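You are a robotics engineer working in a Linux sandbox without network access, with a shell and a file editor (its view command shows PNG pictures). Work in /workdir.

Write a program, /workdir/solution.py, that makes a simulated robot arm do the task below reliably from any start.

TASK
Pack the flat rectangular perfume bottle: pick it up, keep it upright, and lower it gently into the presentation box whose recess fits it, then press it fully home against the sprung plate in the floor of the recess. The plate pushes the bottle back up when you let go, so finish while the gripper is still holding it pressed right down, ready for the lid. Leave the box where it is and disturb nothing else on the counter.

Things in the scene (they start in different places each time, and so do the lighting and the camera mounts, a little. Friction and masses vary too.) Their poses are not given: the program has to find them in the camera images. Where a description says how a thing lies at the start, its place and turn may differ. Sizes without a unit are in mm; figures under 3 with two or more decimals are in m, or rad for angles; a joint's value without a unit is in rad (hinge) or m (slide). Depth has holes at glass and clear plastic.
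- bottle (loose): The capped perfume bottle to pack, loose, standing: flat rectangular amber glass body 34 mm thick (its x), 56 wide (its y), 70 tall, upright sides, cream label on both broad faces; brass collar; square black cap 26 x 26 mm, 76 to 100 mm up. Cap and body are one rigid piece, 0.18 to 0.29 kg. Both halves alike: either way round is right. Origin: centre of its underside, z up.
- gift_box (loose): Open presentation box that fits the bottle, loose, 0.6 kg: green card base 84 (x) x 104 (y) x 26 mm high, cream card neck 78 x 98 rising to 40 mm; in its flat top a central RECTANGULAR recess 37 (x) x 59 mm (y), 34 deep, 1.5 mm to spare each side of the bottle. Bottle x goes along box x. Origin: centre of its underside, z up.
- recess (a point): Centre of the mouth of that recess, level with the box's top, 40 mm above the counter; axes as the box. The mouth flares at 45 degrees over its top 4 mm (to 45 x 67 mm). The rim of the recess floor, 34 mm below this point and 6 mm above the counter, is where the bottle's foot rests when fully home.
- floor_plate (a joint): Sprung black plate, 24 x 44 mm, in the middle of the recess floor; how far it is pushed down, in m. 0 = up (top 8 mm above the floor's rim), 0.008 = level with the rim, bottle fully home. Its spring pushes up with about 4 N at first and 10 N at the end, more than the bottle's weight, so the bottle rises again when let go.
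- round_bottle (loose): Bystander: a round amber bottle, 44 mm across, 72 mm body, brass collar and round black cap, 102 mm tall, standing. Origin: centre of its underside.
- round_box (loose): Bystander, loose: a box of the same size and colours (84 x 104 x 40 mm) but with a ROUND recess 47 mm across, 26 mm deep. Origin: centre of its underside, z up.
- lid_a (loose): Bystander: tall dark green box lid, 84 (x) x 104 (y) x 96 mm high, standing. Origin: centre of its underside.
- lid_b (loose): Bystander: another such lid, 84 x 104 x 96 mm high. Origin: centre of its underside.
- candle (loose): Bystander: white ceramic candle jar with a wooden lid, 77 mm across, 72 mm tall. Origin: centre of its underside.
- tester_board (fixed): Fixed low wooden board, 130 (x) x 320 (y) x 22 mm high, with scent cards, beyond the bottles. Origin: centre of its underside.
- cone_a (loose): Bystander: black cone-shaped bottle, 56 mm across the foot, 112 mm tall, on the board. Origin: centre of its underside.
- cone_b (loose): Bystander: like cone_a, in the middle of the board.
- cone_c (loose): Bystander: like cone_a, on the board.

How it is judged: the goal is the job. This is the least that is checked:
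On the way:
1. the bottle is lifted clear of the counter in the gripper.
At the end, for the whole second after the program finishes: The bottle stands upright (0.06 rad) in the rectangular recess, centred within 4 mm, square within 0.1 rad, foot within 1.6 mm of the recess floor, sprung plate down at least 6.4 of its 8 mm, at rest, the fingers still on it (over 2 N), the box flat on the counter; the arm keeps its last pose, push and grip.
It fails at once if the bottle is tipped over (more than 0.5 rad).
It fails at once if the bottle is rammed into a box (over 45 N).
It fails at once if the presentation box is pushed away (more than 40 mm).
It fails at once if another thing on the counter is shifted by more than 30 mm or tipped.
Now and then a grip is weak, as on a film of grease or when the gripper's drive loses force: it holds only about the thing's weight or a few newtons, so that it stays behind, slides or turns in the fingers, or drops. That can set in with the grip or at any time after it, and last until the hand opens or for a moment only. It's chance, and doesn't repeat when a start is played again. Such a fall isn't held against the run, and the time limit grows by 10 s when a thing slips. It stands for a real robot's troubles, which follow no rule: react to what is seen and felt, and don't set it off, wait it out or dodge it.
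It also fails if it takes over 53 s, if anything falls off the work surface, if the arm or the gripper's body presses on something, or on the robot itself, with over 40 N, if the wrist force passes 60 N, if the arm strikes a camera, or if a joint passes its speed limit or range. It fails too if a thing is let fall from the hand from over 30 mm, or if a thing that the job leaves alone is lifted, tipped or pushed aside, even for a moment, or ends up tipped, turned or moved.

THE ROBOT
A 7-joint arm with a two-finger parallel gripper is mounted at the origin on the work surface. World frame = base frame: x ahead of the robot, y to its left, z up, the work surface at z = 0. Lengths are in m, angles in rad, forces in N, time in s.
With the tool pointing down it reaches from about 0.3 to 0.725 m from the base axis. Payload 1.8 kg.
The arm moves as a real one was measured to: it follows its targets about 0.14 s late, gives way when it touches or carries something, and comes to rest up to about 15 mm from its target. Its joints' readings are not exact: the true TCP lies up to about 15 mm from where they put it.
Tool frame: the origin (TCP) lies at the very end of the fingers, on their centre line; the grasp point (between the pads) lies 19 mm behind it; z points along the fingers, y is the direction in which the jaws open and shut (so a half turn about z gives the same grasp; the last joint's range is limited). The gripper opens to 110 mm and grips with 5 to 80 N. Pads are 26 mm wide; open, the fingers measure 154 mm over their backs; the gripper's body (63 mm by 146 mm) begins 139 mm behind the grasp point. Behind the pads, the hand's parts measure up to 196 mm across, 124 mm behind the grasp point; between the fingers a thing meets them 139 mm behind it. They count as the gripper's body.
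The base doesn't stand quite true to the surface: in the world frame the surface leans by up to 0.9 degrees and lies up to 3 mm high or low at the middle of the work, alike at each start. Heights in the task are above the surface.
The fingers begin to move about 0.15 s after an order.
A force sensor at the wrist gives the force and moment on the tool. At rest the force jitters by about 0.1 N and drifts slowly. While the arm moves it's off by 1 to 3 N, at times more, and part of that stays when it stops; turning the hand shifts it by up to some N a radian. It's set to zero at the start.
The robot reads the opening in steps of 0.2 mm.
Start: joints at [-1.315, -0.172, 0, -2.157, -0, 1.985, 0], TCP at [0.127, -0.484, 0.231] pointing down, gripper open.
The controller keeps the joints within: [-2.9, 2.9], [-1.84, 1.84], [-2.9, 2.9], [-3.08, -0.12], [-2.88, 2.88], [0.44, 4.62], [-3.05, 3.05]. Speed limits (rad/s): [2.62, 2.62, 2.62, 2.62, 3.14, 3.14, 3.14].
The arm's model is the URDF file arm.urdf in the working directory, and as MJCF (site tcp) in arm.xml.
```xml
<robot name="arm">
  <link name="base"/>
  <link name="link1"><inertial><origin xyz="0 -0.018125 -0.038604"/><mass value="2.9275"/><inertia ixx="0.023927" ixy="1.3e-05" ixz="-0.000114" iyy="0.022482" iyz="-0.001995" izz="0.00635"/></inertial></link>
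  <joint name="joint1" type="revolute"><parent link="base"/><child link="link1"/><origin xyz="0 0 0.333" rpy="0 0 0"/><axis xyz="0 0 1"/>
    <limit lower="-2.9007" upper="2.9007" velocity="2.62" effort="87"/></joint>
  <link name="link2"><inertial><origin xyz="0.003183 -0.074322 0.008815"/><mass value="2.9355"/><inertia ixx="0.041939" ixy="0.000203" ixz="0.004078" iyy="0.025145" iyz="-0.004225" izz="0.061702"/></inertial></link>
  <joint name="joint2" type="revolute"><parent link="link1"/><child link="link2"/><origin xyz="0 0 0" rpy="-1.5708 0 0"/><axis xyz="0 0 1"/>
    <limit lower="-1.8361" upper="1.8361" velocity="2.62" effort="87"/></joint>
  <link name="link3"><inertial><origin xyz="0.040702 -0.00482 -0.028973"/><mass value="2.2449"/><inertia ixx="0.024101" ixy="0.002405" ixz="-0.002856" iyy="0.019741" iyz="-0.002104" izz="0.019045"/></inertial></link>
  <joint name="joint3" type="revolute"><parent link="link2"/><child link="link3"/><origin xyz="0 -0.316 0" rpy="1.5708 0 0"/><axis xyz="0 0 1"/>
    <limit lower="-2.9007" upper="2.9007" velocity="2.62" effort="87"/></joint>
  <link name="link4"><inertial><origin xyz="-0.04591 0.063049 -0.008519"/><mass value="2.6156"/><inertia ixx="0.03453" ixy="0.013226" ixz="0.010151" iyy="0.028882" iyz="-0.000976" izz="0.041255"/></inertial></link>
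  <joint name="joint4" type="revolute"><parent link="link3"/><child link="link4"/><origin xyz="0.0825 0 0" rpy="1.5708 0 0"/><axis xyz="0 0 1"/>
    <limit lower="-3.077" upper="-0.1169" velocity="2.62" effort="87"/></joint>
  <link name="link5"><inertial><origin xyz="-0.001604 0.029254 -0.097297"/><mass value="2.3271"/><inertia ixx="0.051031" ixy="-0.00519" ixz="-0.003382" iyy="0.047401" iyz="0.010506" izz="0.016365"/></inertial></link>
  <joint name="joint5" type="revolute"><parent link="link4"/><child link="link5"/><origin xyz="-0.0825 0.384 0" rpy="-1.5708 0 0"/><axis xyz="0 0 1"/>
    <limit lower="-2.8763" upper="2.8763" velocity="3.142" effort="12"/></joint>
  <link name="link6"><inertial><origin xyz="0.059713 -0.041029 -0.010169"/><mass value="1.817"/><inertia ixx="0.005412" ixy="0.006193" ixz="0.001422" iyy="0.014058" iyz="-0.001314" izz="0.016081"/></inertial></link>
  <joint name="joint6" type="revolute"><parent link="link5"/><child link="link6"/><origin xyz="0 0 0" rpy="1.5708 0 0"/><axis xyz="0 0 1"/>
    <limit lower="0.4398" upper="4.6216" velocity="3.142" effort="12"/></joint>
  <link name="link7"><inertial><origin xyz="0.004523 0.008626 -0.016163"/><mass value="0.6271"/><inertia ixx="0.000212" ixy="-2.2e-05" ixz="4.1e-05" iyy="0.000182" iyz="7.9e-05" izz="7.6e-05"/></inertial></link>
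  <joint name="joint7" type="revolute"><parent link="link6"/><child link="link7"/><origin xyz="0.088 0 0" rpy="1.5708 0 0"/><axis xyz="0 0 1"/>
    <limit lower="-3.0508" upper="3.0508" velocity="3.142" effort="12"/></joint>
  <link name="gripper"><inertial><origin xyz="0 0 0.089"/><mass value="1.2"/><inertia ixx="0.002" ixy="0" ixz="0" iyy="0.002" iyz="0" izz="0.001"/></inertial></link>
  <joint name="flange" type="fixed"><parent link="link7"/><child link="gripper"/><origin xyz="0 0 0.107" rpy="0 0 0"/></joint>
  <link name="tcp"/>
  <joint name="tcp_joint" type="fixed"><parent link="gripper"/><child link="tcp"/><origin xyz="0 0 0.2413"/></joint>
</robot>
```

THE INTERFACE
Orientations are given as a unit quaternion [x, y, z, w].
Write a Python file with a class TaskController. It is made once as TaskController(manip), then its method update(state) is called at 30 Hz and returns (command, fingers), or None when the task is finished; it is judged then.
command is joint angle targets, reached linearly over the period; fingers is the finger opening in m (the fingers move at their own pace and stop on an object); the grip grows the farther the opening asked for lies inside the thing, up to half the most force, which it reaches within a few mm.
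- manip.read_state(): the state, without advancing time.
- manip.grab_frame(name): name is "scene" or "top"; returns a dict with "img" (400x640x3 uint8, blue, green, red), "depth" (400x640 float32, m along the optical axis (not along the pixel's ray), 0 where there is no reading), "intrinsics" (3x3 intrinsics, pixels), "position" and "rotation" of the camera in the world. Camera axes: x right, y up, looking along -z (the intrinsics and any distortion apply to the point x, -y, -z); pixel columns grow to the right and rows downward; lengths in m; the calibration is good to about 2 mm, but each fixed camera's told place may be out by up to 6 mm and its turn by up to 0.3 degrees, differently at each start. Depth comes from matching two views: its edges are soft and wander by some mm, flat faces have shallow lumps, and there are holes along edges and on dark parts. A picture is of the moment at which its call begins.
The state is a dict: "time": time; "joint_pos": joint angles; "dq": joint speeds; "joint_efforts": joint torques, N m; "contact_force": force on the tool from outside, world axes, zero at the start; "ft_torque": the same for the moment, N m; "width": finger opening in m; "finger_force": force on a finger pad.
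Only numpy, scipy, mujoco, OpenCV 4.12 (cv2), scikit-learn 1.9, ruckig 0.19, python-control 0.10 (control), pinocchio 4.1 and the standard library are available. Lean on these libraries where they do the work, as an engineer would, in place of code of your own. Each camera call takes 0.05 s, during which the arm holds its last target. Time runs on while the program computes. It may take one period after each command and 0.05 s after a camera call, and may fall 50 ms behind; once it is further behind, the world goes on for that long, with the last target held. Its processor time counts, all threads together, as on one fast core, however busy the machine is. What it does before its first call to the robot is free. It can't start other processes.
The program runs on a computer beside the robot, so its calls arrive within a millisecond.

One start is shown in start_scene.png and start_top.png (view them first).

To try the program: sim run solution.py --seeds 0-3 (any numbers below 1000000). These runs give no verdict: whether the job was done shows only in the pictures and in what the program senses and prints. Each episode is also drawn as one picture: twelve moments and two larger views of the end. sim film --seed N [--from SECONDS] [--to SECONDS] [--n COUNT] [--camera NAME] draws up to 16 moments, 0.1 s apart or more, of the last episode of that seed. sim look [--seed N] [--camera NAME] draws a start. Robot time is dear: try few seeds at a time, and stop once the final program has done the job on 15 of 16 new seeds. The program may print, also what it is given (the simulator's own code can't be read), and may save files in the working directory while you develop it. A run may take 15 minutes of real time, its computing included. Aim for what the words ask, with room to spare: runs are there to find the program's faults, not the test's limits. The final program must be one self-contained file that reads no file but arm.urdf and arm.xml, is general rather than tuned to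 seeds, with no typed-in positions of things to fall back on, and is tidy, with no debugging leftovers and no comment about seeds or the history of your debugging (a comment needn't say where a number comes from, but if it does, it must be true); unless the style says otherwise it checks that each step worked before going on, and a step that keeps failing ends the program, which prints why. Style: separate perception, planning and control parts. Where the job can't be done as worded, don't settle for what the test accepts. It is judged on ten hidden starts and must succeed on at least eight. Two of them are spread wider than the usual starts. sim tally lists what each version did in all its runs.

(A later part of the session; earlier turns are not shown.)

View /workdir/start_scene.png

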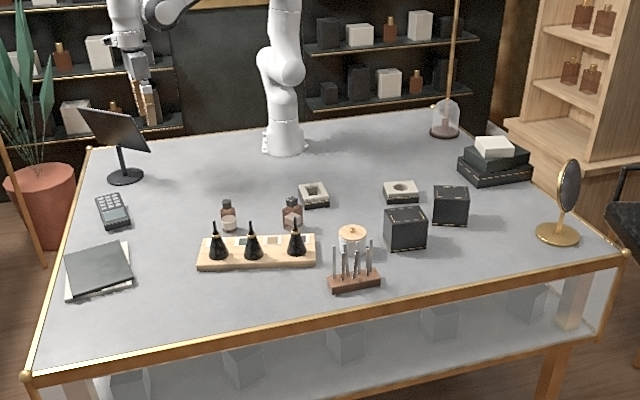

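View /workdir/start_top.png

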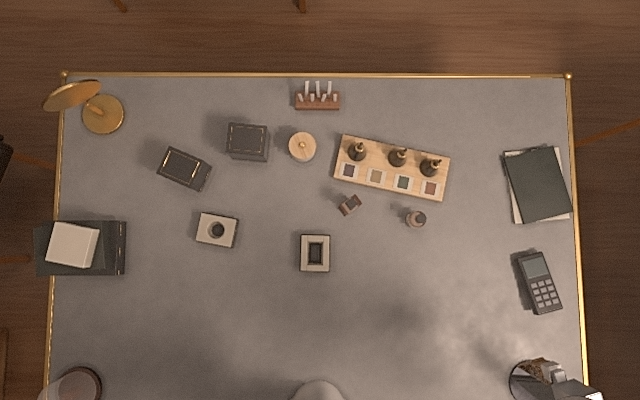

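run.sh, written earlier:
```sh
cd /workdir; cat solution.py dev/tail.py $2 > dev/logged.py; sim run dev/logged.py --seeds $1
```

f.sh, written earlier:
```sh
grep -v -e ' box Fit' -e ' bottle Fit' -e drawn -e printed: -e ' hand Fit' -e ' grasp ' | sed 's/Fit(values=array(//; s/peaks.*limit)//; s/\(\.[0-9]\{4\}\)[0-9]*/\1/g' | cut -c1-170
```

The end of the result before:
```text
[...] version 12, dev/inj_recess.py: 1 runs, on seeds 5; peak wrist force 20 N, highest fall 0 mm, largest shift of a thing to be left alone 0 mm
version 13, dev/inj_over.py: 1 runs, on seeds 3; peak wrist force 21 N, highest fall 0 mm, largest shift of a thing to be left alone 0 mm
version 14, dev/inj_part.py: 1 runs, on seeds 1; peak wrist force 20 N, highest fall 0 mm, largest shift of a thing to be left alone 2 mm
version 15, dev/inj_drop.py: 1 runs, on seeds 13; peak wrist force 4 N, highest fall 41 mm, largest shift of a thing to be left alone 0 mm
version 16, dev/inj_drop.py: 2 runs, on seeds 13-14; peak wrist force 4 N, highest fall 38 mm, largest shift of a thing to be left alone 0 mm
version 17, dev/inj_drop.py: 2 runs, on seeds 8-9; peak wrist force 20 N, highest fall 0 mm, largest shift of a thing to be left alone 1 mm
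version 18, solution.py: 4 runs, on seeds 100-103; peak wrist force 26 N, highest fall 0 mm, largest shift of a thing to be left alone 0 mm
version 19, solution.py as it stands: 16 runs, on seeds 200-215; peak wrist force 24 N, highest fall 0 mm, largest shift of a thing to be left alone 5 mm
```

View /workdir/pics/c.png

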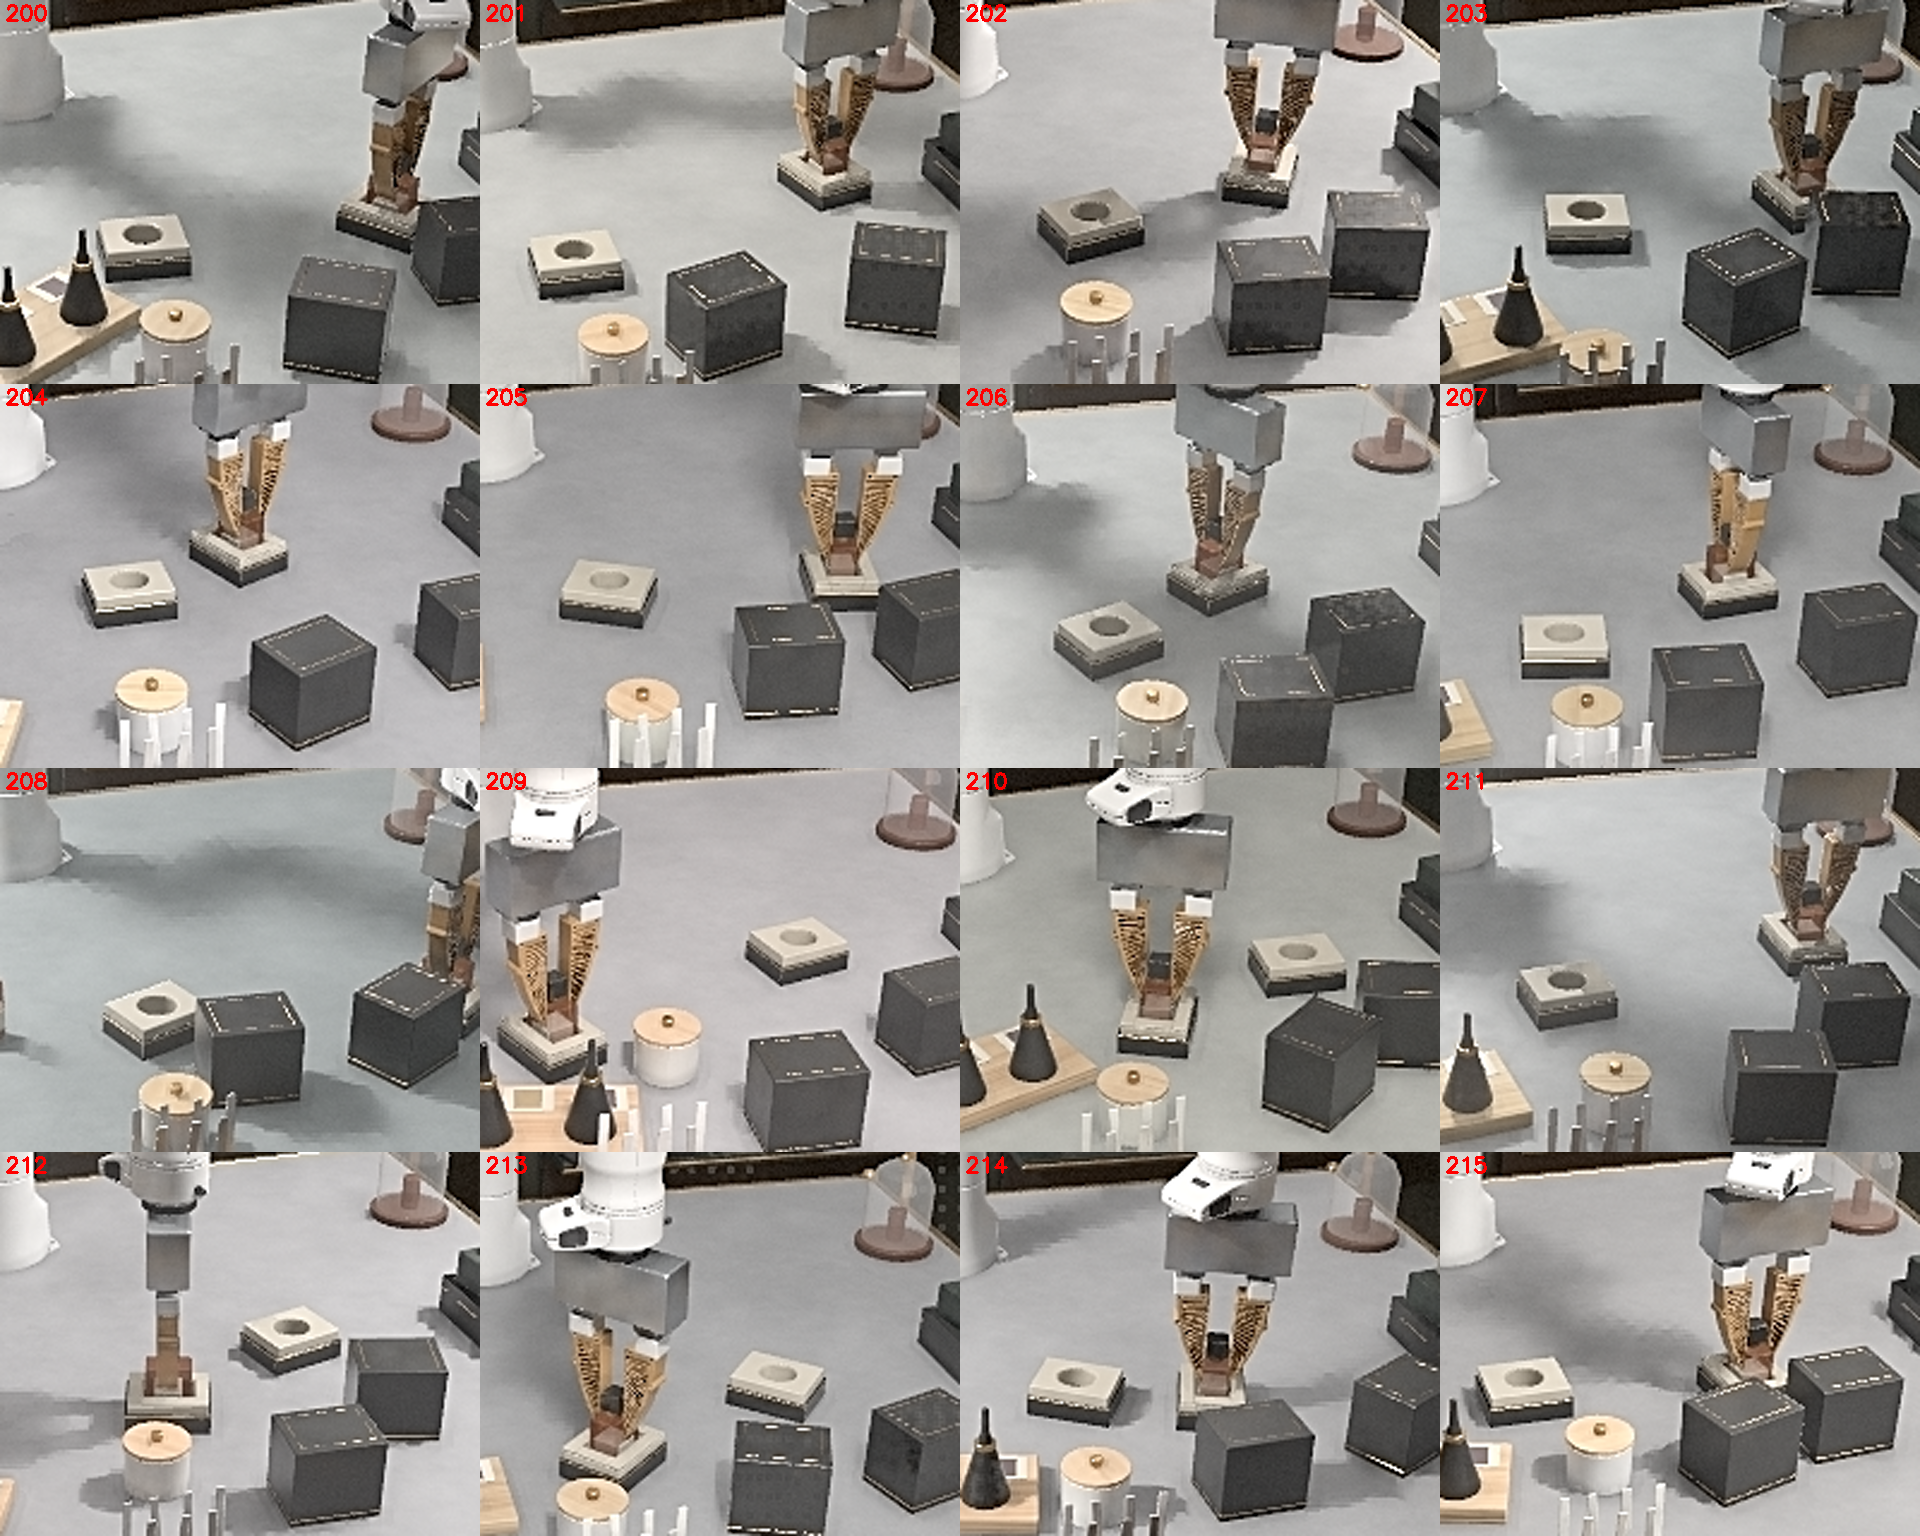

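```bash
cd /workdir; cp solution.py dev/v19.py; for s in 208 214; do echo "# $s" > dev/x.py; sh dev/run.sh $s dev/x.py | sh dev/f.sh; done; sim tally | tail -3; K=$(ls -tr dev/log_* | tail -2 | tr -dc '0-9\n'); python3 dev/sh.py $K
cat > dev/t9.py <<'E'
from lg import *
import glob,os
ims=[]
for f in sorted(glob.glob('dev/log_*'),key=os.path.getmtime):
    L,Fr,_=pickle.load(open(f,'rb'));Fr=Fr[:7];e=Perception(Fake({n:[dict(x[2],depth=x[2]['depth'].astype('f4')) for x in Fr if x[1]==n] for n in('top','scene')}))
    sc=e.view('scene',3).shifted(e.box.scene_shift);s=placed(GIFT_BOX,Pose(e.box.position,turn(e.box.yaw)))
    print(f,e.box.position[:2],e.box.scene_shift[:2]*1e3,e.bottle.scene_shift[:2]*1e3,Patch(sc,s).used.sum());ims.append(show(sc,s,k=7))
cv2.imwrite('pics/c.png',np.hstack(ims[-4:]))
E
OMP_NUM_THREADS=1 python3 dev/t9.py
```

View /workdir/pics/b.png

View /workdir/pics/c.png

```text
seed 208: ran (39.54 s, 3.82 s of it while the program computed)
  : {'wrist_N': 23.38, 'joint_speed': 0.31}
    21.5 The bottle has slid 0 mm and turned 0.06 rad in the fingers.
    30.8 Pressed 9.4 mm to a stop, holding 20 N; the foot is seen +4.1 mm from the floor.
    30.8 The bottle is not home: gripping it again.
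    38.2 Pressed 7.5 mm to a stop, holding 23 N; the foot is seen -2.6 mm from the floor.
    38.2 Done: the bottle is held pressed home.
    38.2 log 339518
1 run
seed 214: ran (40.68 s, 6.43 s of it while the program computed)
  : {'wrist_N': 20.84, 'joint_speed': 0.23}
    16.7 The bottle has slid 0 mm and turned 0.14 rad in the fingers.
    22.7 The bottle met the rim: aiming again.
    27.5 The bottle has slid 0 mm and turned -0.20 rad in the fingers.
    30.3 The bottle has slid 0 mm and turned 0.14 rad in the fingers.
    39.4 Pressed 10.3 mm to a stop, holding 23 N; the foot is seen -2.6 mm from the floor.
    39.4 Done: the bottle is held pressed home.
    39.4 log 048505
1 run
version 19, solution.py as it stands: 16 runs, on seeds 200-215; peak wrist force 24 N, highest fall 0 mm, largest shift of a thing to be left alone 5 mm
version 20, dev/logged.py: 1 runs, on seeds 208; peak wrist force 23 N, highest fall 0 mm, largest shift of a thing to be left alone 2 mm
version 21, dev/logged.py: 1 runs, on seeds 214; peak wrist force 21 N, highest fall 0 mm, largest shift of a thing to be left alone 6 mm
dev/log_676863.pkl [0.5375 0.3675] [-3.4028 -0.6978] [-9.6092 -3.8137] 1031
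dev/log_281469.pkl [0.3982 0.2485] [16.5485 -4.7758] [10.6294  3.3354] 928
dev/log_232742.pkl [0.4954 0.3577] [-10.8613   0.443 ] [-15.2567   1.6399] 577
dev/log_106746.pkl [0.5543 0.3708] [-14.1155  -4.9947] [-12.8002  -5.2737] 604
dev/log_266549.pkl [0.3065 0.3794] [1.3182 3.5916] [-0.0856  5.1612] 909
dev/log_699590.pkl [ 0.4406 -0.0207] [-15.8117   5.4097] [-14.9147   4.5939] 1173
dev/log_806697.pkl [0.486 0.072] [ 8.9343 -8.1737] [ 8.2249 -7.2877] 1118
dev/log_042187.pkl [0.4801 0.0681] [5.3197 4.2617] [3.667  3.7426] 1171
dev/log_715142.pkl [ 0.517  -0.0022] [-0.8952 -0.9905] [-4.2211 -1.9308] 1214
dev/log_188372.pkl [ 0.5544 -0.0135] [-5.3284  8.473 ] [-6.1237  8.0023] 1304
dev/log_313183.pkl [0.5832 0.1334] [-4.3154  3.7239] [-5.872   3.9769] 858
dev/log_547275.pkl [0.5707 0.1043] [1.4156 3.5503] [0.8304 1.9104] 1163
dev/log_605802.pkl [0.5955 0.1191] [10.2941 -2.0912] [ 3.8904 -0.5833] 1151
dev/log_093790.pkl [0.444  0.3423] [-19.4152   4.4541] [-17.8807  -1.0571] 872
dev/log_339518.pkl [0.58   0.4208] [ -3.2626 -12.4678] [-7.1305 -5.3067] 334
dev/log_048505.pkl [0.5207 0.2322] [-3.3506 -1.7096] [-5.7965  0.3346] 567
```

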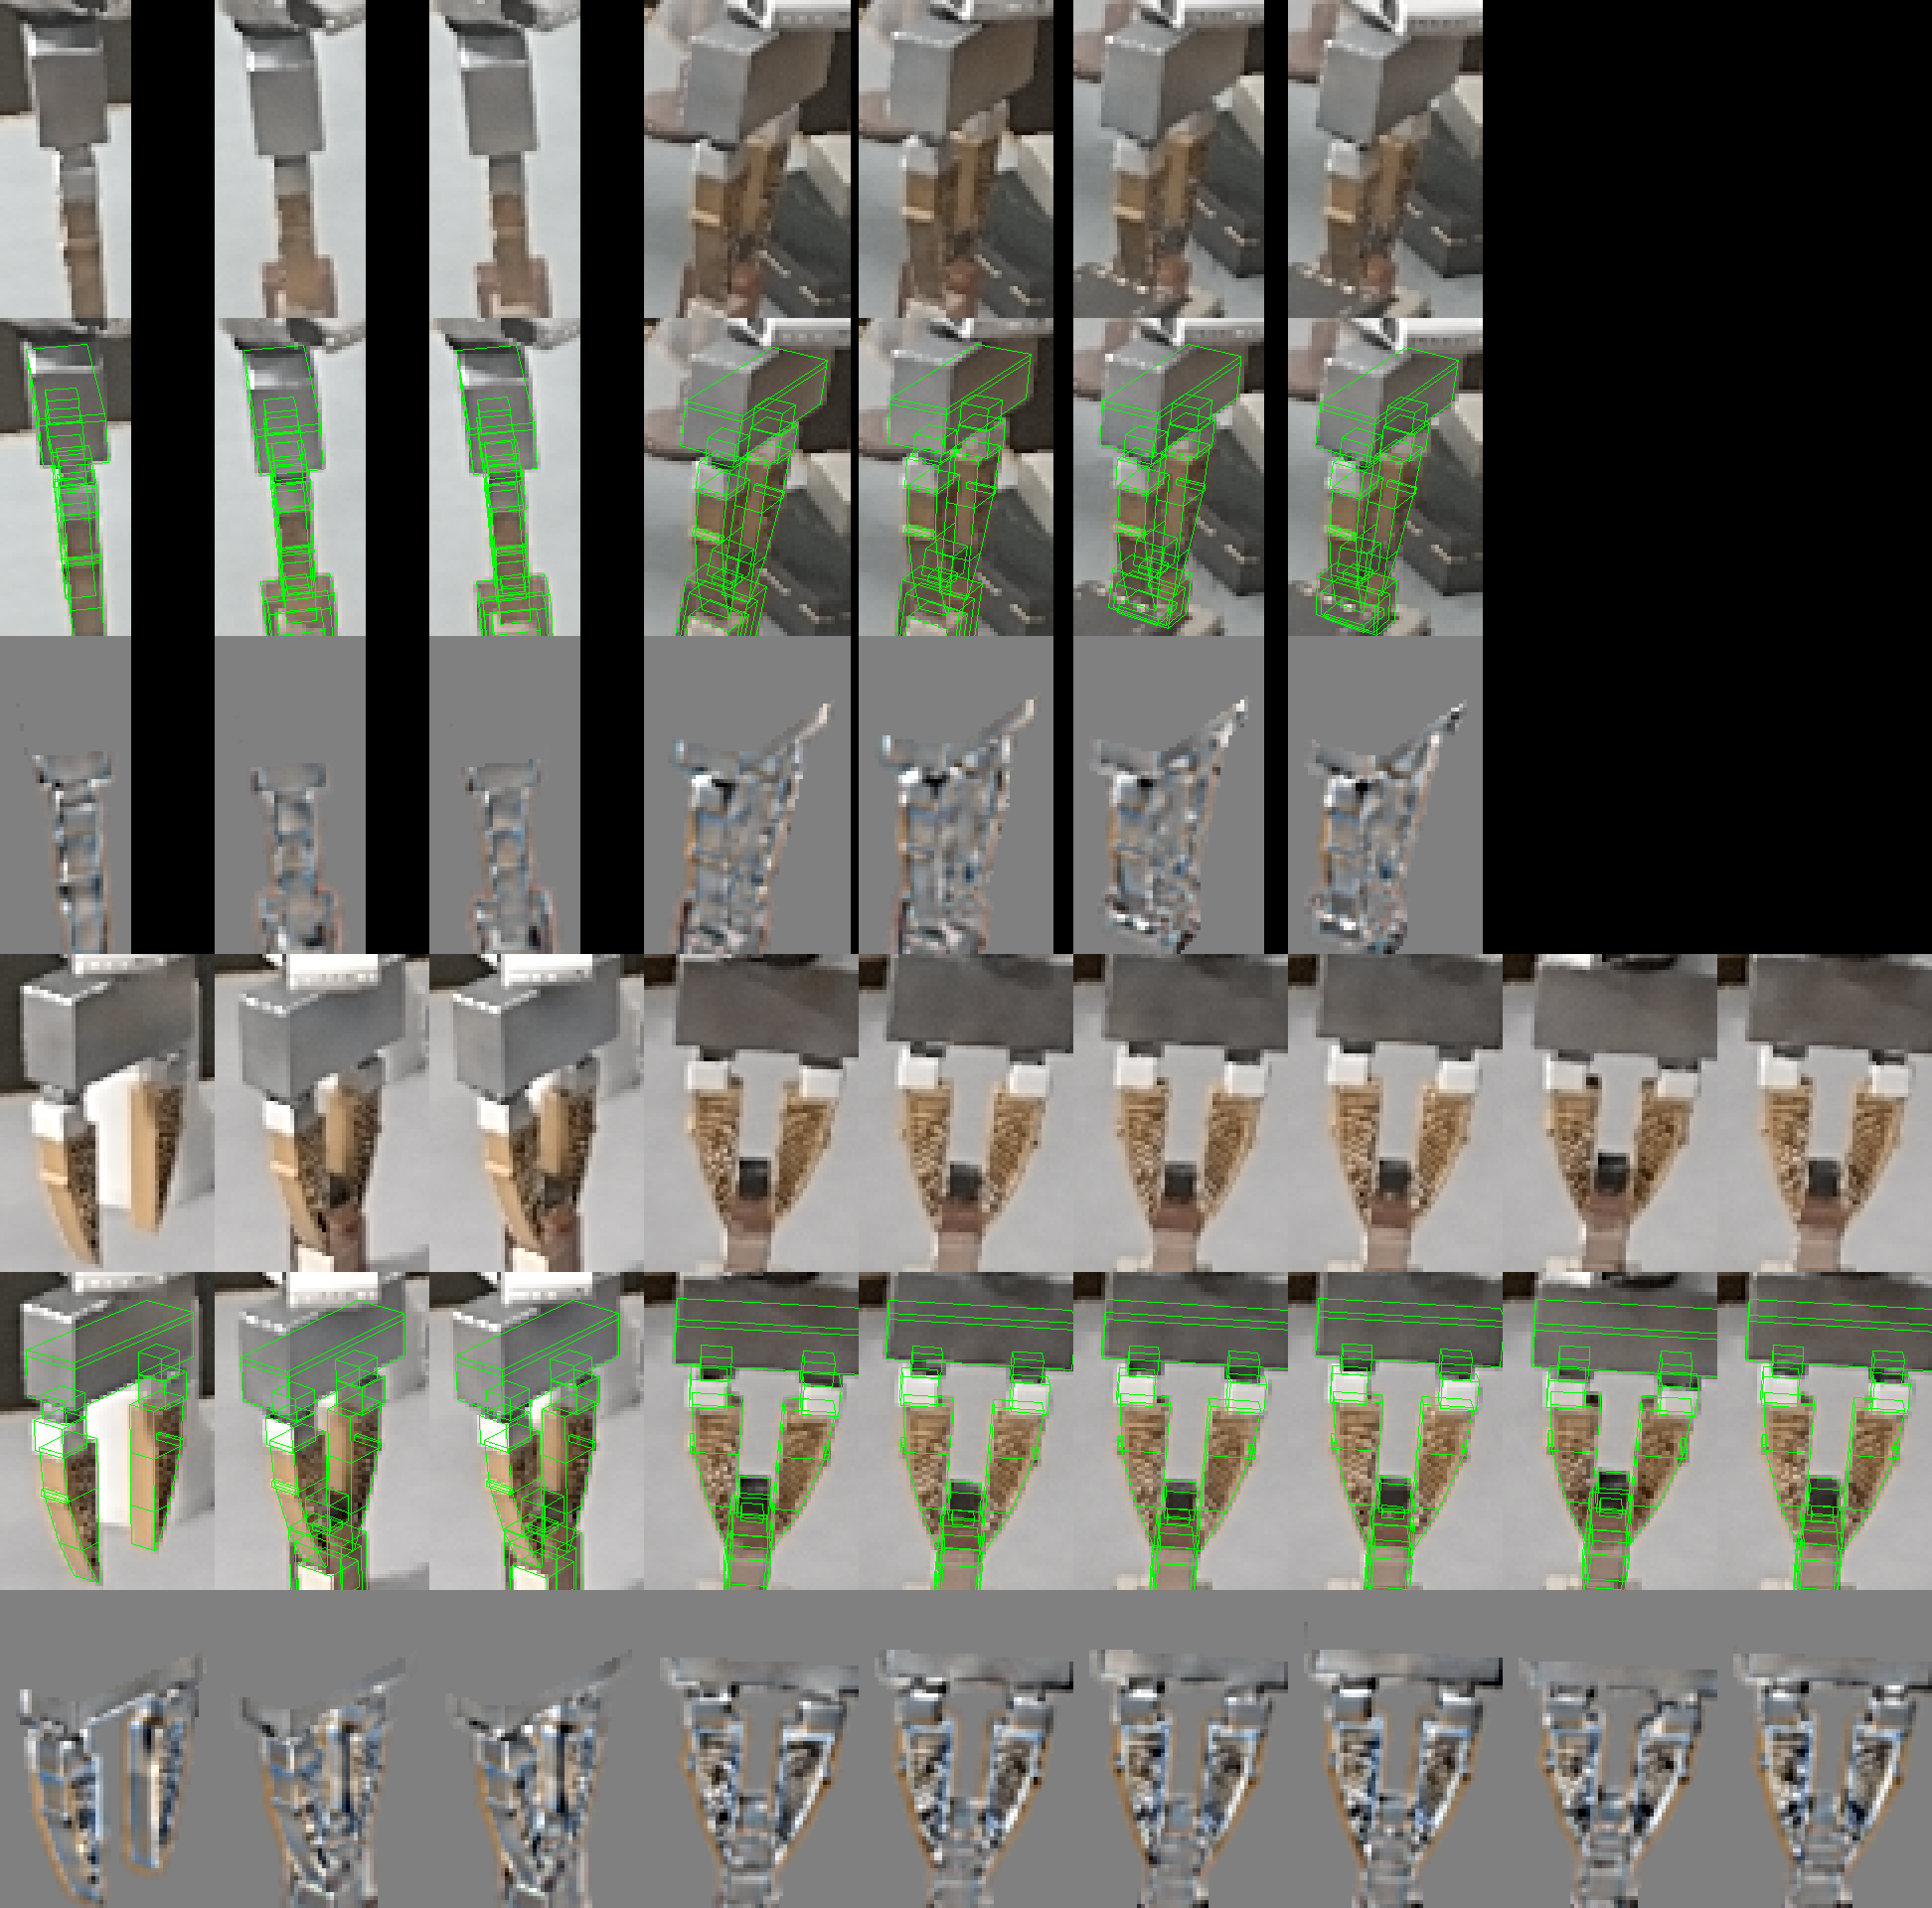

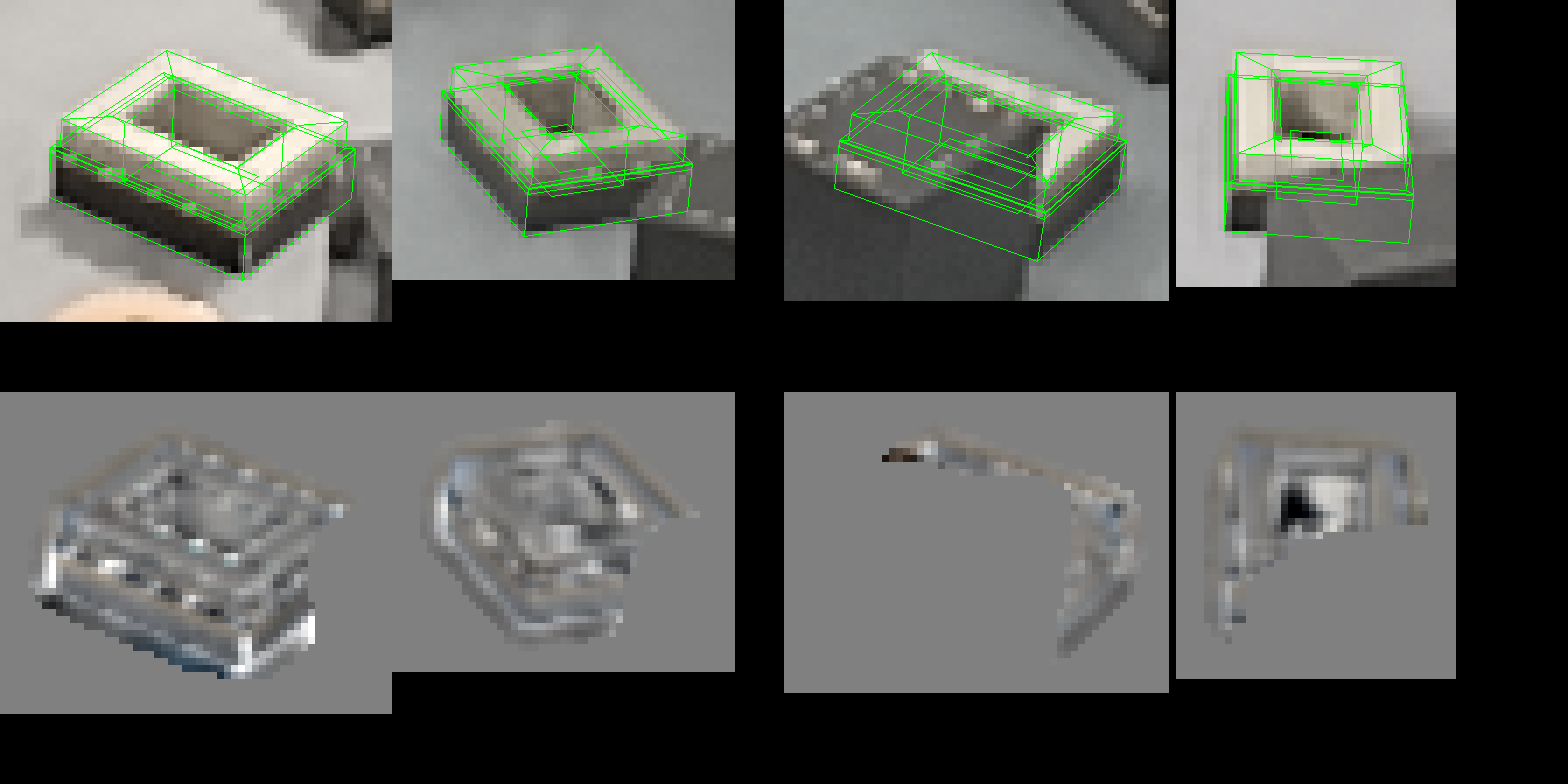

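```bash
cd /workdir; PYTHONPATH=dev python3 - <<'E'
from ed import *
span("        nearest = ((corners","        unknown =","")
rep("binary_dilation(hidden | unknown,","binary_dilation(self.hidden(corners) | unknown,")
rep("    def paint(self",'''    def hidden(self, corners):
        """The pixels at which something standing on the counter is in front of the shape."""
        low = corners[corners[:, 2] <= max(TALLEST_THING + 0.02, corners[:, 2].min())]
        nearest = ((low - self.view.position) @ self.view.rotation[:, 2]).min()
        depth = self.crop(np.nan_to_num(self.view.depth.astype(np.float32), nan=10.0))
        rays = self.view.rays(np.dstack(np.indices(depth.shape)[::-1]) + self.corner)
        return (depth < nearest - 0.04) & (self.view.position[2] + depth * rays[..., 2] < TALLEST_THING)

    def paint(self''')
rep("WRIST_CAP_HEIGHT = 0.4285","TALLEST_THING = 0.14          # of those that stand in the work area\nWRIST_CAP_HEIGHT = 0.4285")
rep("(0.11, 0.14, 0.074)","(0.11, TALLEST_THING, 0.074)")
rep('''        ray = bottle.position + 0.04 * UP - scene.position
        ray /= -ray[2]
''','')
rep('''shifted(near.scene_shift)

''','''shifted(near.scene_shift)
        ray = bottle.position + 0.04 * UP - scene.position
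        ray /= -ray[2]
        lean_shows = abs(hand.rotation[:2, 1] @ ray[:2]) > 0.5 * np.linalg.norm(ray[:2])      # not edge on

''')
rep("0], bottle.rotation), v[4])","0], bottle.rotation), v[4] * lean_shows)")
span("        face_on =","        return Sighting","        lean = v[4] if lean_shows and abs(v[4]) > LEAST_LEAN else 0.0\n")
rep("MAX_MISFIT = 0.55\n","MAX_MISFIT = 0.55\nLEAST_LEAN = 0.08             # a smaller lean can't be told by sight; it is levelled by feel instead\n")
rep("        return gap < 0.004 and push","        allowance = 0.007 if self.sprung_travel() > 0.007 else 0.004      # feel is finer than sight\n        return gap < allowance and push")
rep('def find_box(top, scene):','def find_box(top, scene, bottle):')
rep('''    return landmark(best, fit_shape(scene, standing(GIFT_BOX), best.values, [0.002, 0.001, 0.025], reach=9))
''','''    expected = best.values - bottle.scene_shift
    try:
        return landmark(best, fit_shape(scene, standing(GIFT_BOX), expected, [0.002, 0.001, 0.025], reach=4))
    except Hidden:
        return landmark(best, best._replace(values=expected))
''')
rep('raise StepFailed("something hides','raise Hidden("something hides')
rep("class GripLost(",'class Hidden(StepFailed):\n    """A camera can\'t see enough of a thing to locate it."""\n\n\nclass GripLost(')
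rep("        self.box, self.bottle = find_box(top, scene), find_bottle(top, scene)\n","        self.bottle = find_bottle(top, scene)\n        self.box = find_box(top, scene, self.bottle)\n")
E
export OMP_NUM_THREADS=1; python3 dev/t9.py; python3 - <<'E'
import sys;sys.path.insert(0,'dev')
from lg import *
D=pickle.load(open('dev/ds.pkl','rb'));R={}
for d in D:
    if d['i'] not in(3,4):continue
    e=Perception.__new__(Perception);e.view=lambda n:d['view'];e.backdrop=d['bd'];H=Pose(d['p0'],d['hand'].rotation);rel=H.rotation@[0,0,-d['h']]
    s=e.locate_load(H,d['w'],Pose(H.position+rel,H.rotation@turn(np.pi/2)),Landmark(0,0,np.zeros(3)),reach=7);R.setdefault(d['k'],[]).append((round(float(s.sag(s.hand+rel))*1e3,1),float(s.lean)))
print(R)
E
for s in 208 214; do sim run solution.py --seeds $s | grep -v -e printed: -e drawn; done; sim tally | tail -1
```

```text
dev/log_676863.pkl [0.5375 0.3675] [-3.3883 -0.8701] [-9.6092 -3.8137] 1031
dev/log_281469.pkl [0.3982 0.2485] [16.4223 -4.7714] [10.6294  3.3354] 929
dev/log_232742.pkl [0.4954 0.3577] [-10.9056   0.3903] [-15.2567   1.6399] 578
dev/log_106746.pkl [0.5543 0.3708] [-14.0114  -5.212 ] [-12.8002  -5.2737] 604
dev/log_266549.pkl [0.3065 0.3794] [0.9232 3.74  ] [-0.0856  5.1612] 908
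dev/log_699590.pkl [ 0.4406 -0.0207] [-15.6449   5.4981] [-14.9147   4.5939] 1177
dev/log_806697.pkl [0.486 0.072] [ 8.9066 -8.1138] [ 8.2249 -7.2877] 1119
dev/log_042187.pkl [0.4801 0.0681] [5.0354 4.1103] [3.667  3.7426] 1166
dev/log_715142.pkl [ 0.517  -0.0022] [-0.8763 -1.0483] [-4.2211 -1.9308] 1215
dev/log_188372.pkl [ 0.5544 -0.0135] [-5.3546  8.4897] [-6.1237  8.0023] 1304
dev/log_313183.pkl [0.5832 0.1334] [-4.4389  3.7238] [-5.872   3.9769] 859
dev/log_547275.pkl [0.5707 0.1043] [1.5056 3.4698] [0.8304 1.9104] 1162
dev/log_605802.pkl [0.5955 0.1191] [10.2957 -2.0723] [ 3.8904 -0.5833] 1151
dev/log_093790.pkl [0.444  0.3423] [-19.2748   4.4602] [-17.8807  -1.0571] 879
dev/log_339518.pkl [0.58   0.4208] [ -3.2025 -12.6252] [-7.1305 -5.3067] 333
dev/log_048505.pkl [0.5207 0.2322] [-3.6193 -1.7081] [-5.7965  0.3346] 566
{'042187': [(-0.2, 0.0), (1.3, 0.0)], '093790': [(-0.6, 0.0), (-0.0, 0.0)], '106746': [(0.6, 0.0), (3.0, 0.0)], '188372': [(-1.4, 0.0), (0.7, 0.0)], '232742': [(2.8, 0.0), (2.8, 0.0)], '266549': [(2.4, 0.0), (3.9, 0.0)], '281469': [(6.5, 0.0), (6.6, 0.0)], '605802': [(0.0, 0.0), (1.4, 0.0)], '676863': [(-0.9, 0.0), (-0.0, 0.0)], '715142': [(-0.4, 0.0), (-0.1, 0.0)], '806697': [(1.4, 0.0), (0.9, 0.0)]}
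seed 208: ran (39.28 s, 4.17 s of it while the program computed)
  peaks (forces smoothed over 0.04 s; joint_speed as a share of its limit): {'wrist_N': 21.91, 'joint_speed': 0.3}
    Pressed 9.0 mm to a stop, holding 20 N; the foot is seen +13.9 mm from the floor.
    The bottle is not home: gripping it again.
    Pressed 7.8 mm to a stop, holding 22 N; the foot is seen +0.2 mm from the floor.
    Done: the bottle is held pressed home.
1 run
seed 214: ran (26.61 s, 3.73 s of it while the program computed)
  peaks (forces smoothed over 0.04 s; joint_speed as a share of its limit): {'wrist_N': 24.52, 'joint_speed': 0.23}
    Pressed 8.9 mm to a stop, holding 23 N; the foot is seen -0.2 mm from the floor.
    Done: the bottle is held pressed home.
1 run
version 22, solution.py as it stands: 2 runs, on seeds 208,214; peak wrist force 24 N, highest fall 0 mm, largest shift of a thing to be left alone 1 mm
```

```bash
cd /workdir; PYTHONPATH=dev python3 - <<'E'
from ed import *
rep("def without_bottle(",'''def recess_in_view(scene, box):
    """Whether the scene camera has a clear line to the mouth of the recess."""
    scene = scene.shifted(box.scene_shift)
    mouth = rectangle(BOTTLE_THICKNESS, BOTTLE_WIDTH, BOX_HEIGHT) @ turn(box.yaw).T + box.position
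    mask = cv2.fillConvexPoly(np.zeros(scene.depth.shape, np.uint8), np.int32(scene.project(mouth).round()), 1)
    return np.mean(scene.points()[mask > 0, 2] < BOX_HEIGHT + 0.025) > 0.6


def without_bottle(''')
rep("        self.obstacles = find_obstacles(top, self.bottle)\n","        self.recess_in_view = recess_in_view(scene, self.box)\n        self.obstacles = find_obstacles(top, self.bottle)\n")
span("    def stays_home","    def let_go",'''    def stays_home(self):
        """Whether the bottle is down on the floor, and the push lasts with the command left as it is."""
        box, travel = self.eyes.box, self.sprung_travel()
        down, report = travel > 0.0065, "the recess is hidden from the camera"
        self.foot_is_at(FLOOR_HEIGHT)
        if self.eyes.recess_in_view:
            seen = self.look(box, sunk_to=BOX_HEIGHT)
            gap = seen.foot[2] - seen.sag(box.position) - FLOOR_HEIGHT
            down = gap < (0.007 if down else 0.004)      # feel is finer than sight
            report = f"the foot is seen {1000 * gap:+.1f} mm from the floor"
        self.arm.frozen = True
        try:
            yield from self.wait(0.4)
        finally:
            self.arm.frozen = False
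        push = self.arm.wrench()[2]
        print(f"Pressed {1000 * travel:.1f} mm to a stop, holding {push:.0f} N; {report}.")
        return down and push > 0.75 * self.PRESS_FORCE and self.grip_is_firm()

''')
E
sed -i 's/Patch(sc,s).used.sum())/Patch(sc,s).used.sum(),e.recess_in_view)/' dev/t9.py; OMP_NUM_THREADS=1 python3 dev/t9.py | awk '{print $1,$(NF-1),$NF}' | xargs; (sim run solution.py --seeds 208; sim run solution.py --seeds 300-307) | grep -v -e printed: -e drawn | sed 's/peaks.*limit)//'; sim tally | tail -1
```

```text
dev/log_676863.pkl 1031 True dev/log_281469.pkl 929 True dev/log_232742.pkl 578 True dev/log_106746.pkl 604 True dev/log_266549.pkl 908 True dev/log_699590.pkl 1177 True dev/log_806697.pkl 1119 True dev/log_042187.pkl 1166 True dev/log_715142.pkl 1215 True dev/log_188372.pkl 1304 True dev/log_313183.pkl 859 True dev/log_547275.pkl 1162 True dev/log_605802.pkl 1151 True dev/log_093790.pkl 879 True dev/log_339518.pkl 333 False dev/log_048505.pkl 566 True
seed 208: ran (34.08 s, 3.39 s of it while the program computed)
  : {'wrist_N': 18.46, 'joint_speed': 0.31}
    The grip is weak: gripping again.
    Pressed 9.0 mm to a stop, holding 21 N; the recess is hidden from the camera.
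    Done: the bottle is held pressed home.
1 run
seed 300: ran (25.52 s, 3.77 s of it while the program computed)
  : {'wrist_N': 19.65, 'joint_speed': 0.3}
    Pressed 8.8 mm to a stop, holding 21 N; the foot is seen -3.1 mm from the floor.
    Done: the bottle is held pressed home.
seed 301: ran (26.57 s, 3.52 s of it while the program computed)
  : {'wrist_N': 24.88, 'joint_speed': 0.35}
    Pressed 9.0 mm to a stop, holding 27 N; the foot is seen -1.6 mm from the floor.
    Done: the bottle is held pressed home.
seed 302: ran (27.32 s, 4.17 s of it while the program computed)
  : {'wrist_N': 22.94, 'joint_speed': 0.19}
    Pressed 8.8 mm to a stop, holding 25 N; the foot is seen -1.9 mm from the floor.
    Done: the bottle is held pressed home.
seed 303: ran (22.77 s, 3.78 s of it while the program computed)
  : {'wrist_N': 19.51, 'joint_speed': 0.37}
    Pressed 8.4 mm to a stop, holding 22 N; the foot is seen -2.0 mm from the floor.
    Done: the bottle is held pressed home.
seed 304: ran (26.69 s, 3.94 s of it while the program computed)
  : {'wrist_N': 20.81, 'joint_speed': 0.5}
    Pressed 8.8 mm to a stop, holding 23 N; the foot is seen -1.6 mm from the floor.
    Done: the bottle is held pressed home.
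seed 305: ran (25.47 s, 4.02 s of it while the program computed)
  : {'wrist_N': 19.18, 'joint_speed': 0.23}
    Pressed 8.6 mm to a stop, holding 21 N; the foot is seen -1.4 mm from the floor.
    Done: the bottle is held pressed home.
seed 306: ran (28.12 s, 4.33 s of it while the program computed)
  : {'wrist_N': 23.55, 'joint_speed': 0.44}
    Pressed 8.9 mm to a stop, holding 24 N; the foot is seen -2.0 mm from the floor.
    Done: the bottle is held pressed home.
seed 307: ran (25.41 s, 3.32 s of it while the program computed)
  : {'wrist_N': 20.24, 'joint_speed': 0.38}
    Pressed 8.7 mm to a stop, holding 22 N; the foot is seen -0.8 mm from the floor.
    Done: the bottle is held pressed home.
8 run
version 23, solution.py as it stands: 9 runs, on seeds 208,300-307; peak wrist force 25 N, highest fall 0 mm, largest shift of a thing to be left alone 0 mm
```

```bash
cd /workdir; sim run solution.py --seeds 308-315 | grep -v -e printed: -e drawn | sed 's/peaks.*limit)//'; sim tally | tail -1; grep -n -i -e dev -e seed solution.py; python3 - <<'E'
import cv2,glob,numpy as np
T=[]
for s in range(300,316):
    a=cv2.imread(glob.glob(f'pics/film_*_{s}.png')[0])[800:960,860:1070];a=cv2.resize(a,None,fx=2.2,fy=2.2,interpolation=cv2.INTER_CUBIC);cv2.putText(a,str(s),(5,20),0,.7,(0,0,255),2);T.append(a)
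cv2.imwrite('pics/c.png',np.vstack([np.hstack(T[i:i+4]) for i in range(0,16,4)]))
E
```

View /workdir/pics/c.png

```text
seed 308: ran (26.01 s, 4.03 s of it while the program computed)
  : {'wrist_N': 18.1, 'joint_speed': 0.32}
    Pressed 8.5 mm to a stop, holding 21 N; the foot is seen -2.2 mm from the floor.
    Done: the bottle is held pressed home.
seed 309: ran (27.85 s, 3.93 s of it while the program computed)
  : {'wrist_N': 23.14, 'joint_speed': 0.49}
    Pressed 8.9 mm to a stop, holding 24 N; the foot is seen -2.3 mm from the floor.
    Done: the bottle is held pressed home.
seed 310: ran (26.3 s, 3.88 s of it while the program computed)
  : {'wrist_N': 19.84, 'joint_speed': 0.26}
    Pressed 8.5 mm to a stop, holding 22 N; the foot is seen -1.2 mm from the floor.
    Done: the bottle is held pressed home.
seed 311: ran (30.11 s, 4.36 s of it while the program computed)
  : {'wrist_N': 18.74, 'joint_speed': 0.22}
    Pressed 8.8 mm to a stop, holding 21 N; the foot is seen -1.6 mm from the floor.
    Done: the bottle is held pressed home.
seed 312: ran (29.89 s, 3.88 s of it while the program computed)
  : {'wrist_N': 18.97, 'joint_speed': 0.21}
    Pressed 8.8 mm to a stop, holding 22 N; the foot is seen -1.4 mm from the floor.
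    Done: the bottle is held pressed home.
seed 313: ran (29.0 s, 3.65 s of it while the program computed)
  : {'wrist_N': 21.78, 'joint_speed': 0.25}
    Pressed 8.9 mm to a stop, holding 24 N; the foot is seen -0.7 mm from the floor.
    Done: the bottle is held pressed home.
seed 314: ran (25.31 s, 3.09 s of it while the program computed)
  : {'wrist_N': 22.32, 'joint_speed': 0.41}
    Pressed 8.9 mm to a stop, holding 25 N; the foot is seen -2.1 mm from the floor.
    Done: the bottle is held pressed home.
seed 315: ran (29.02 s, 3.41 s of it while the program computed)
  : {'wrist_N': 23.77, 'joint_speed': 0.27}
    Pressed 9.2 mm to a stop, holding 24 N; the foot is seen -1.7 mm from the floor.
    Done: the bottle is held pressed home.
8 run
version 23, solution.py as it stands: 17 runs, on seeds 208,300-315; peak wrist force 25 N, highest fall 0 mm, largest shift of a thing to be left alone 2 mm
```

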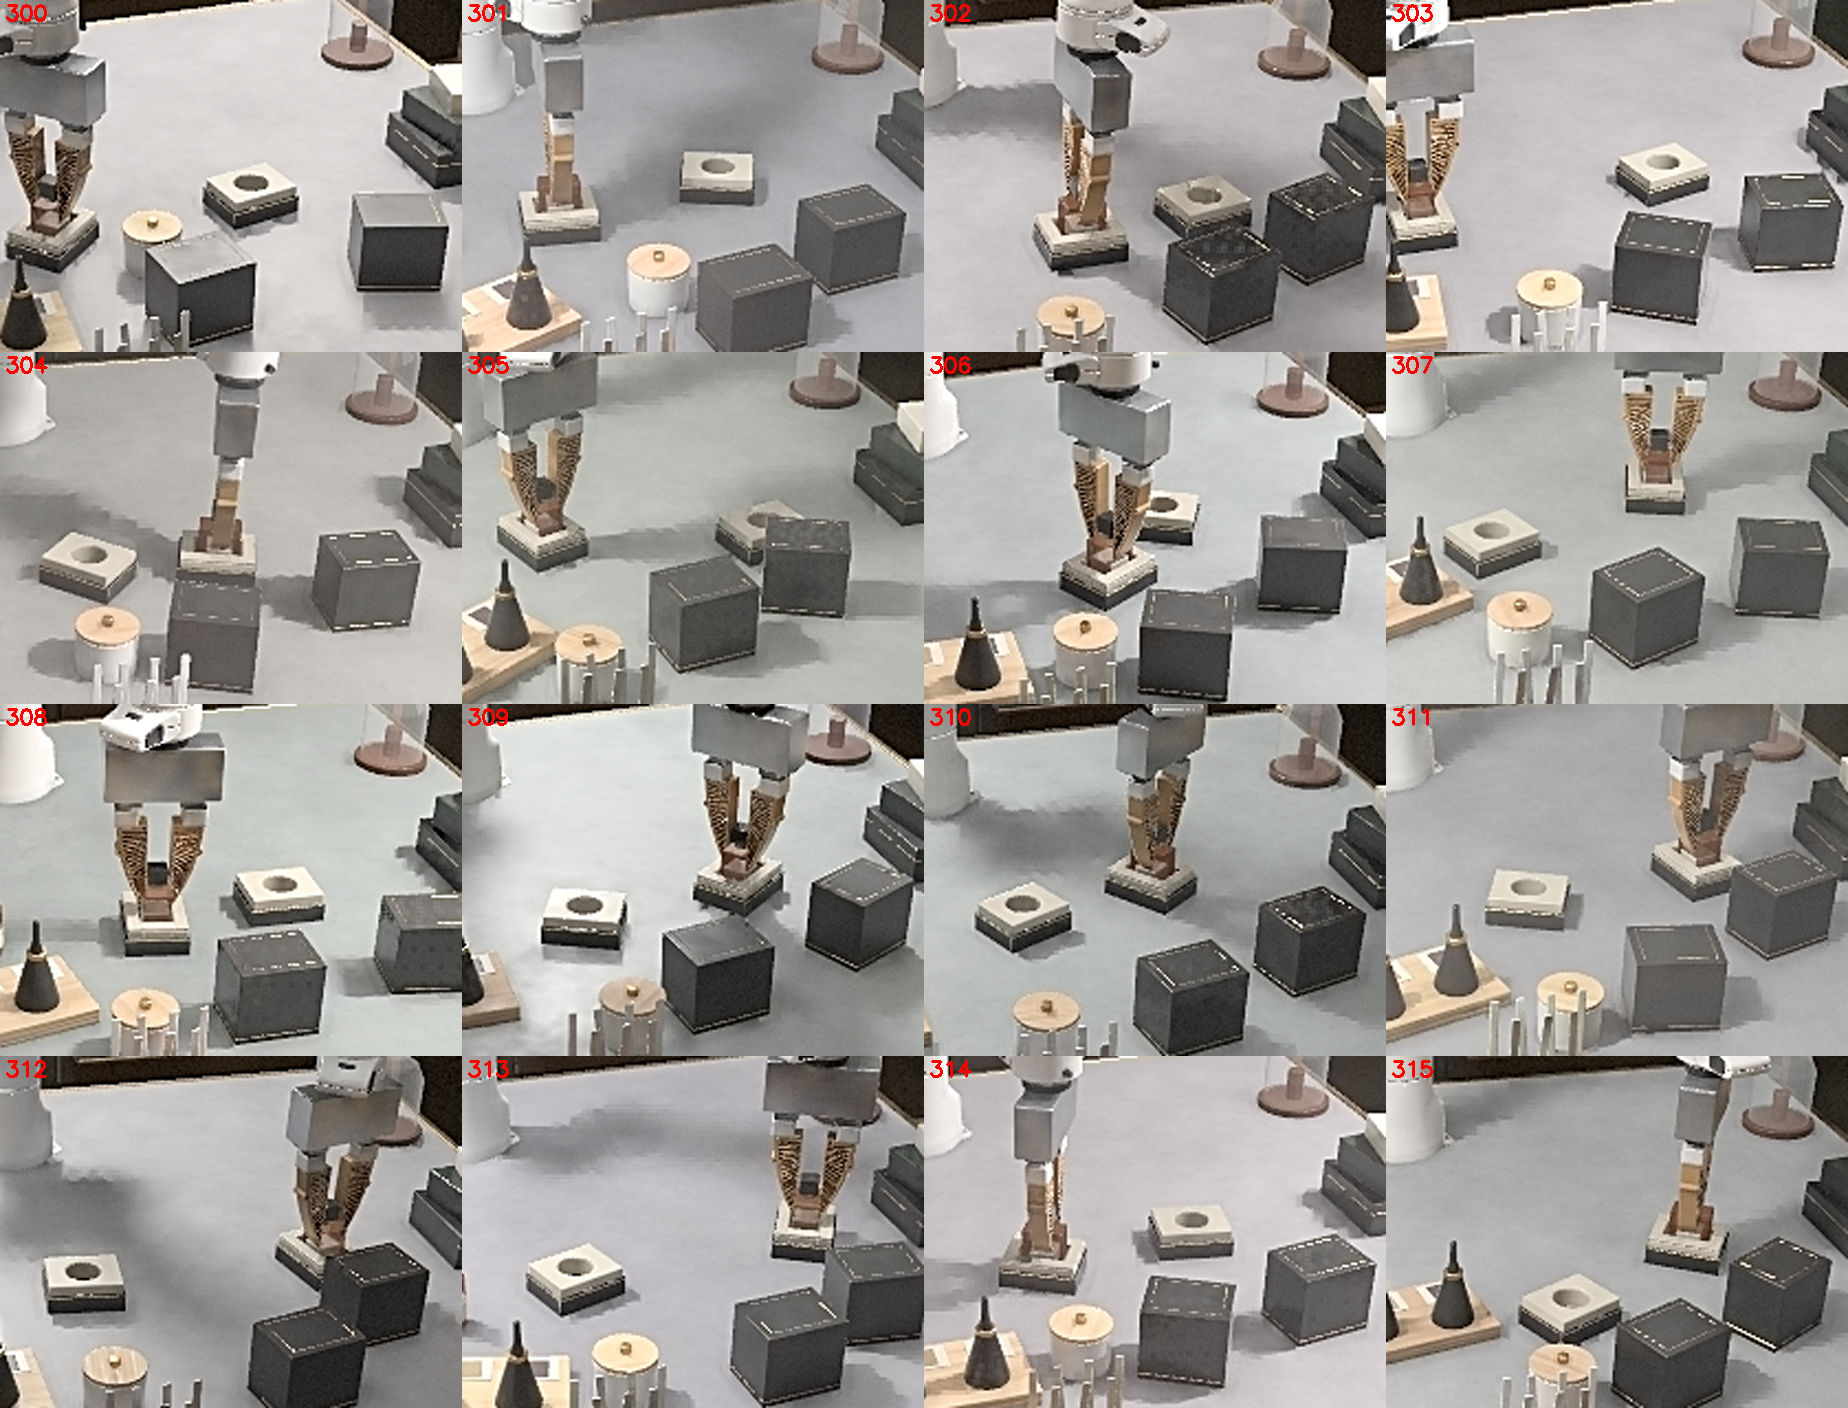

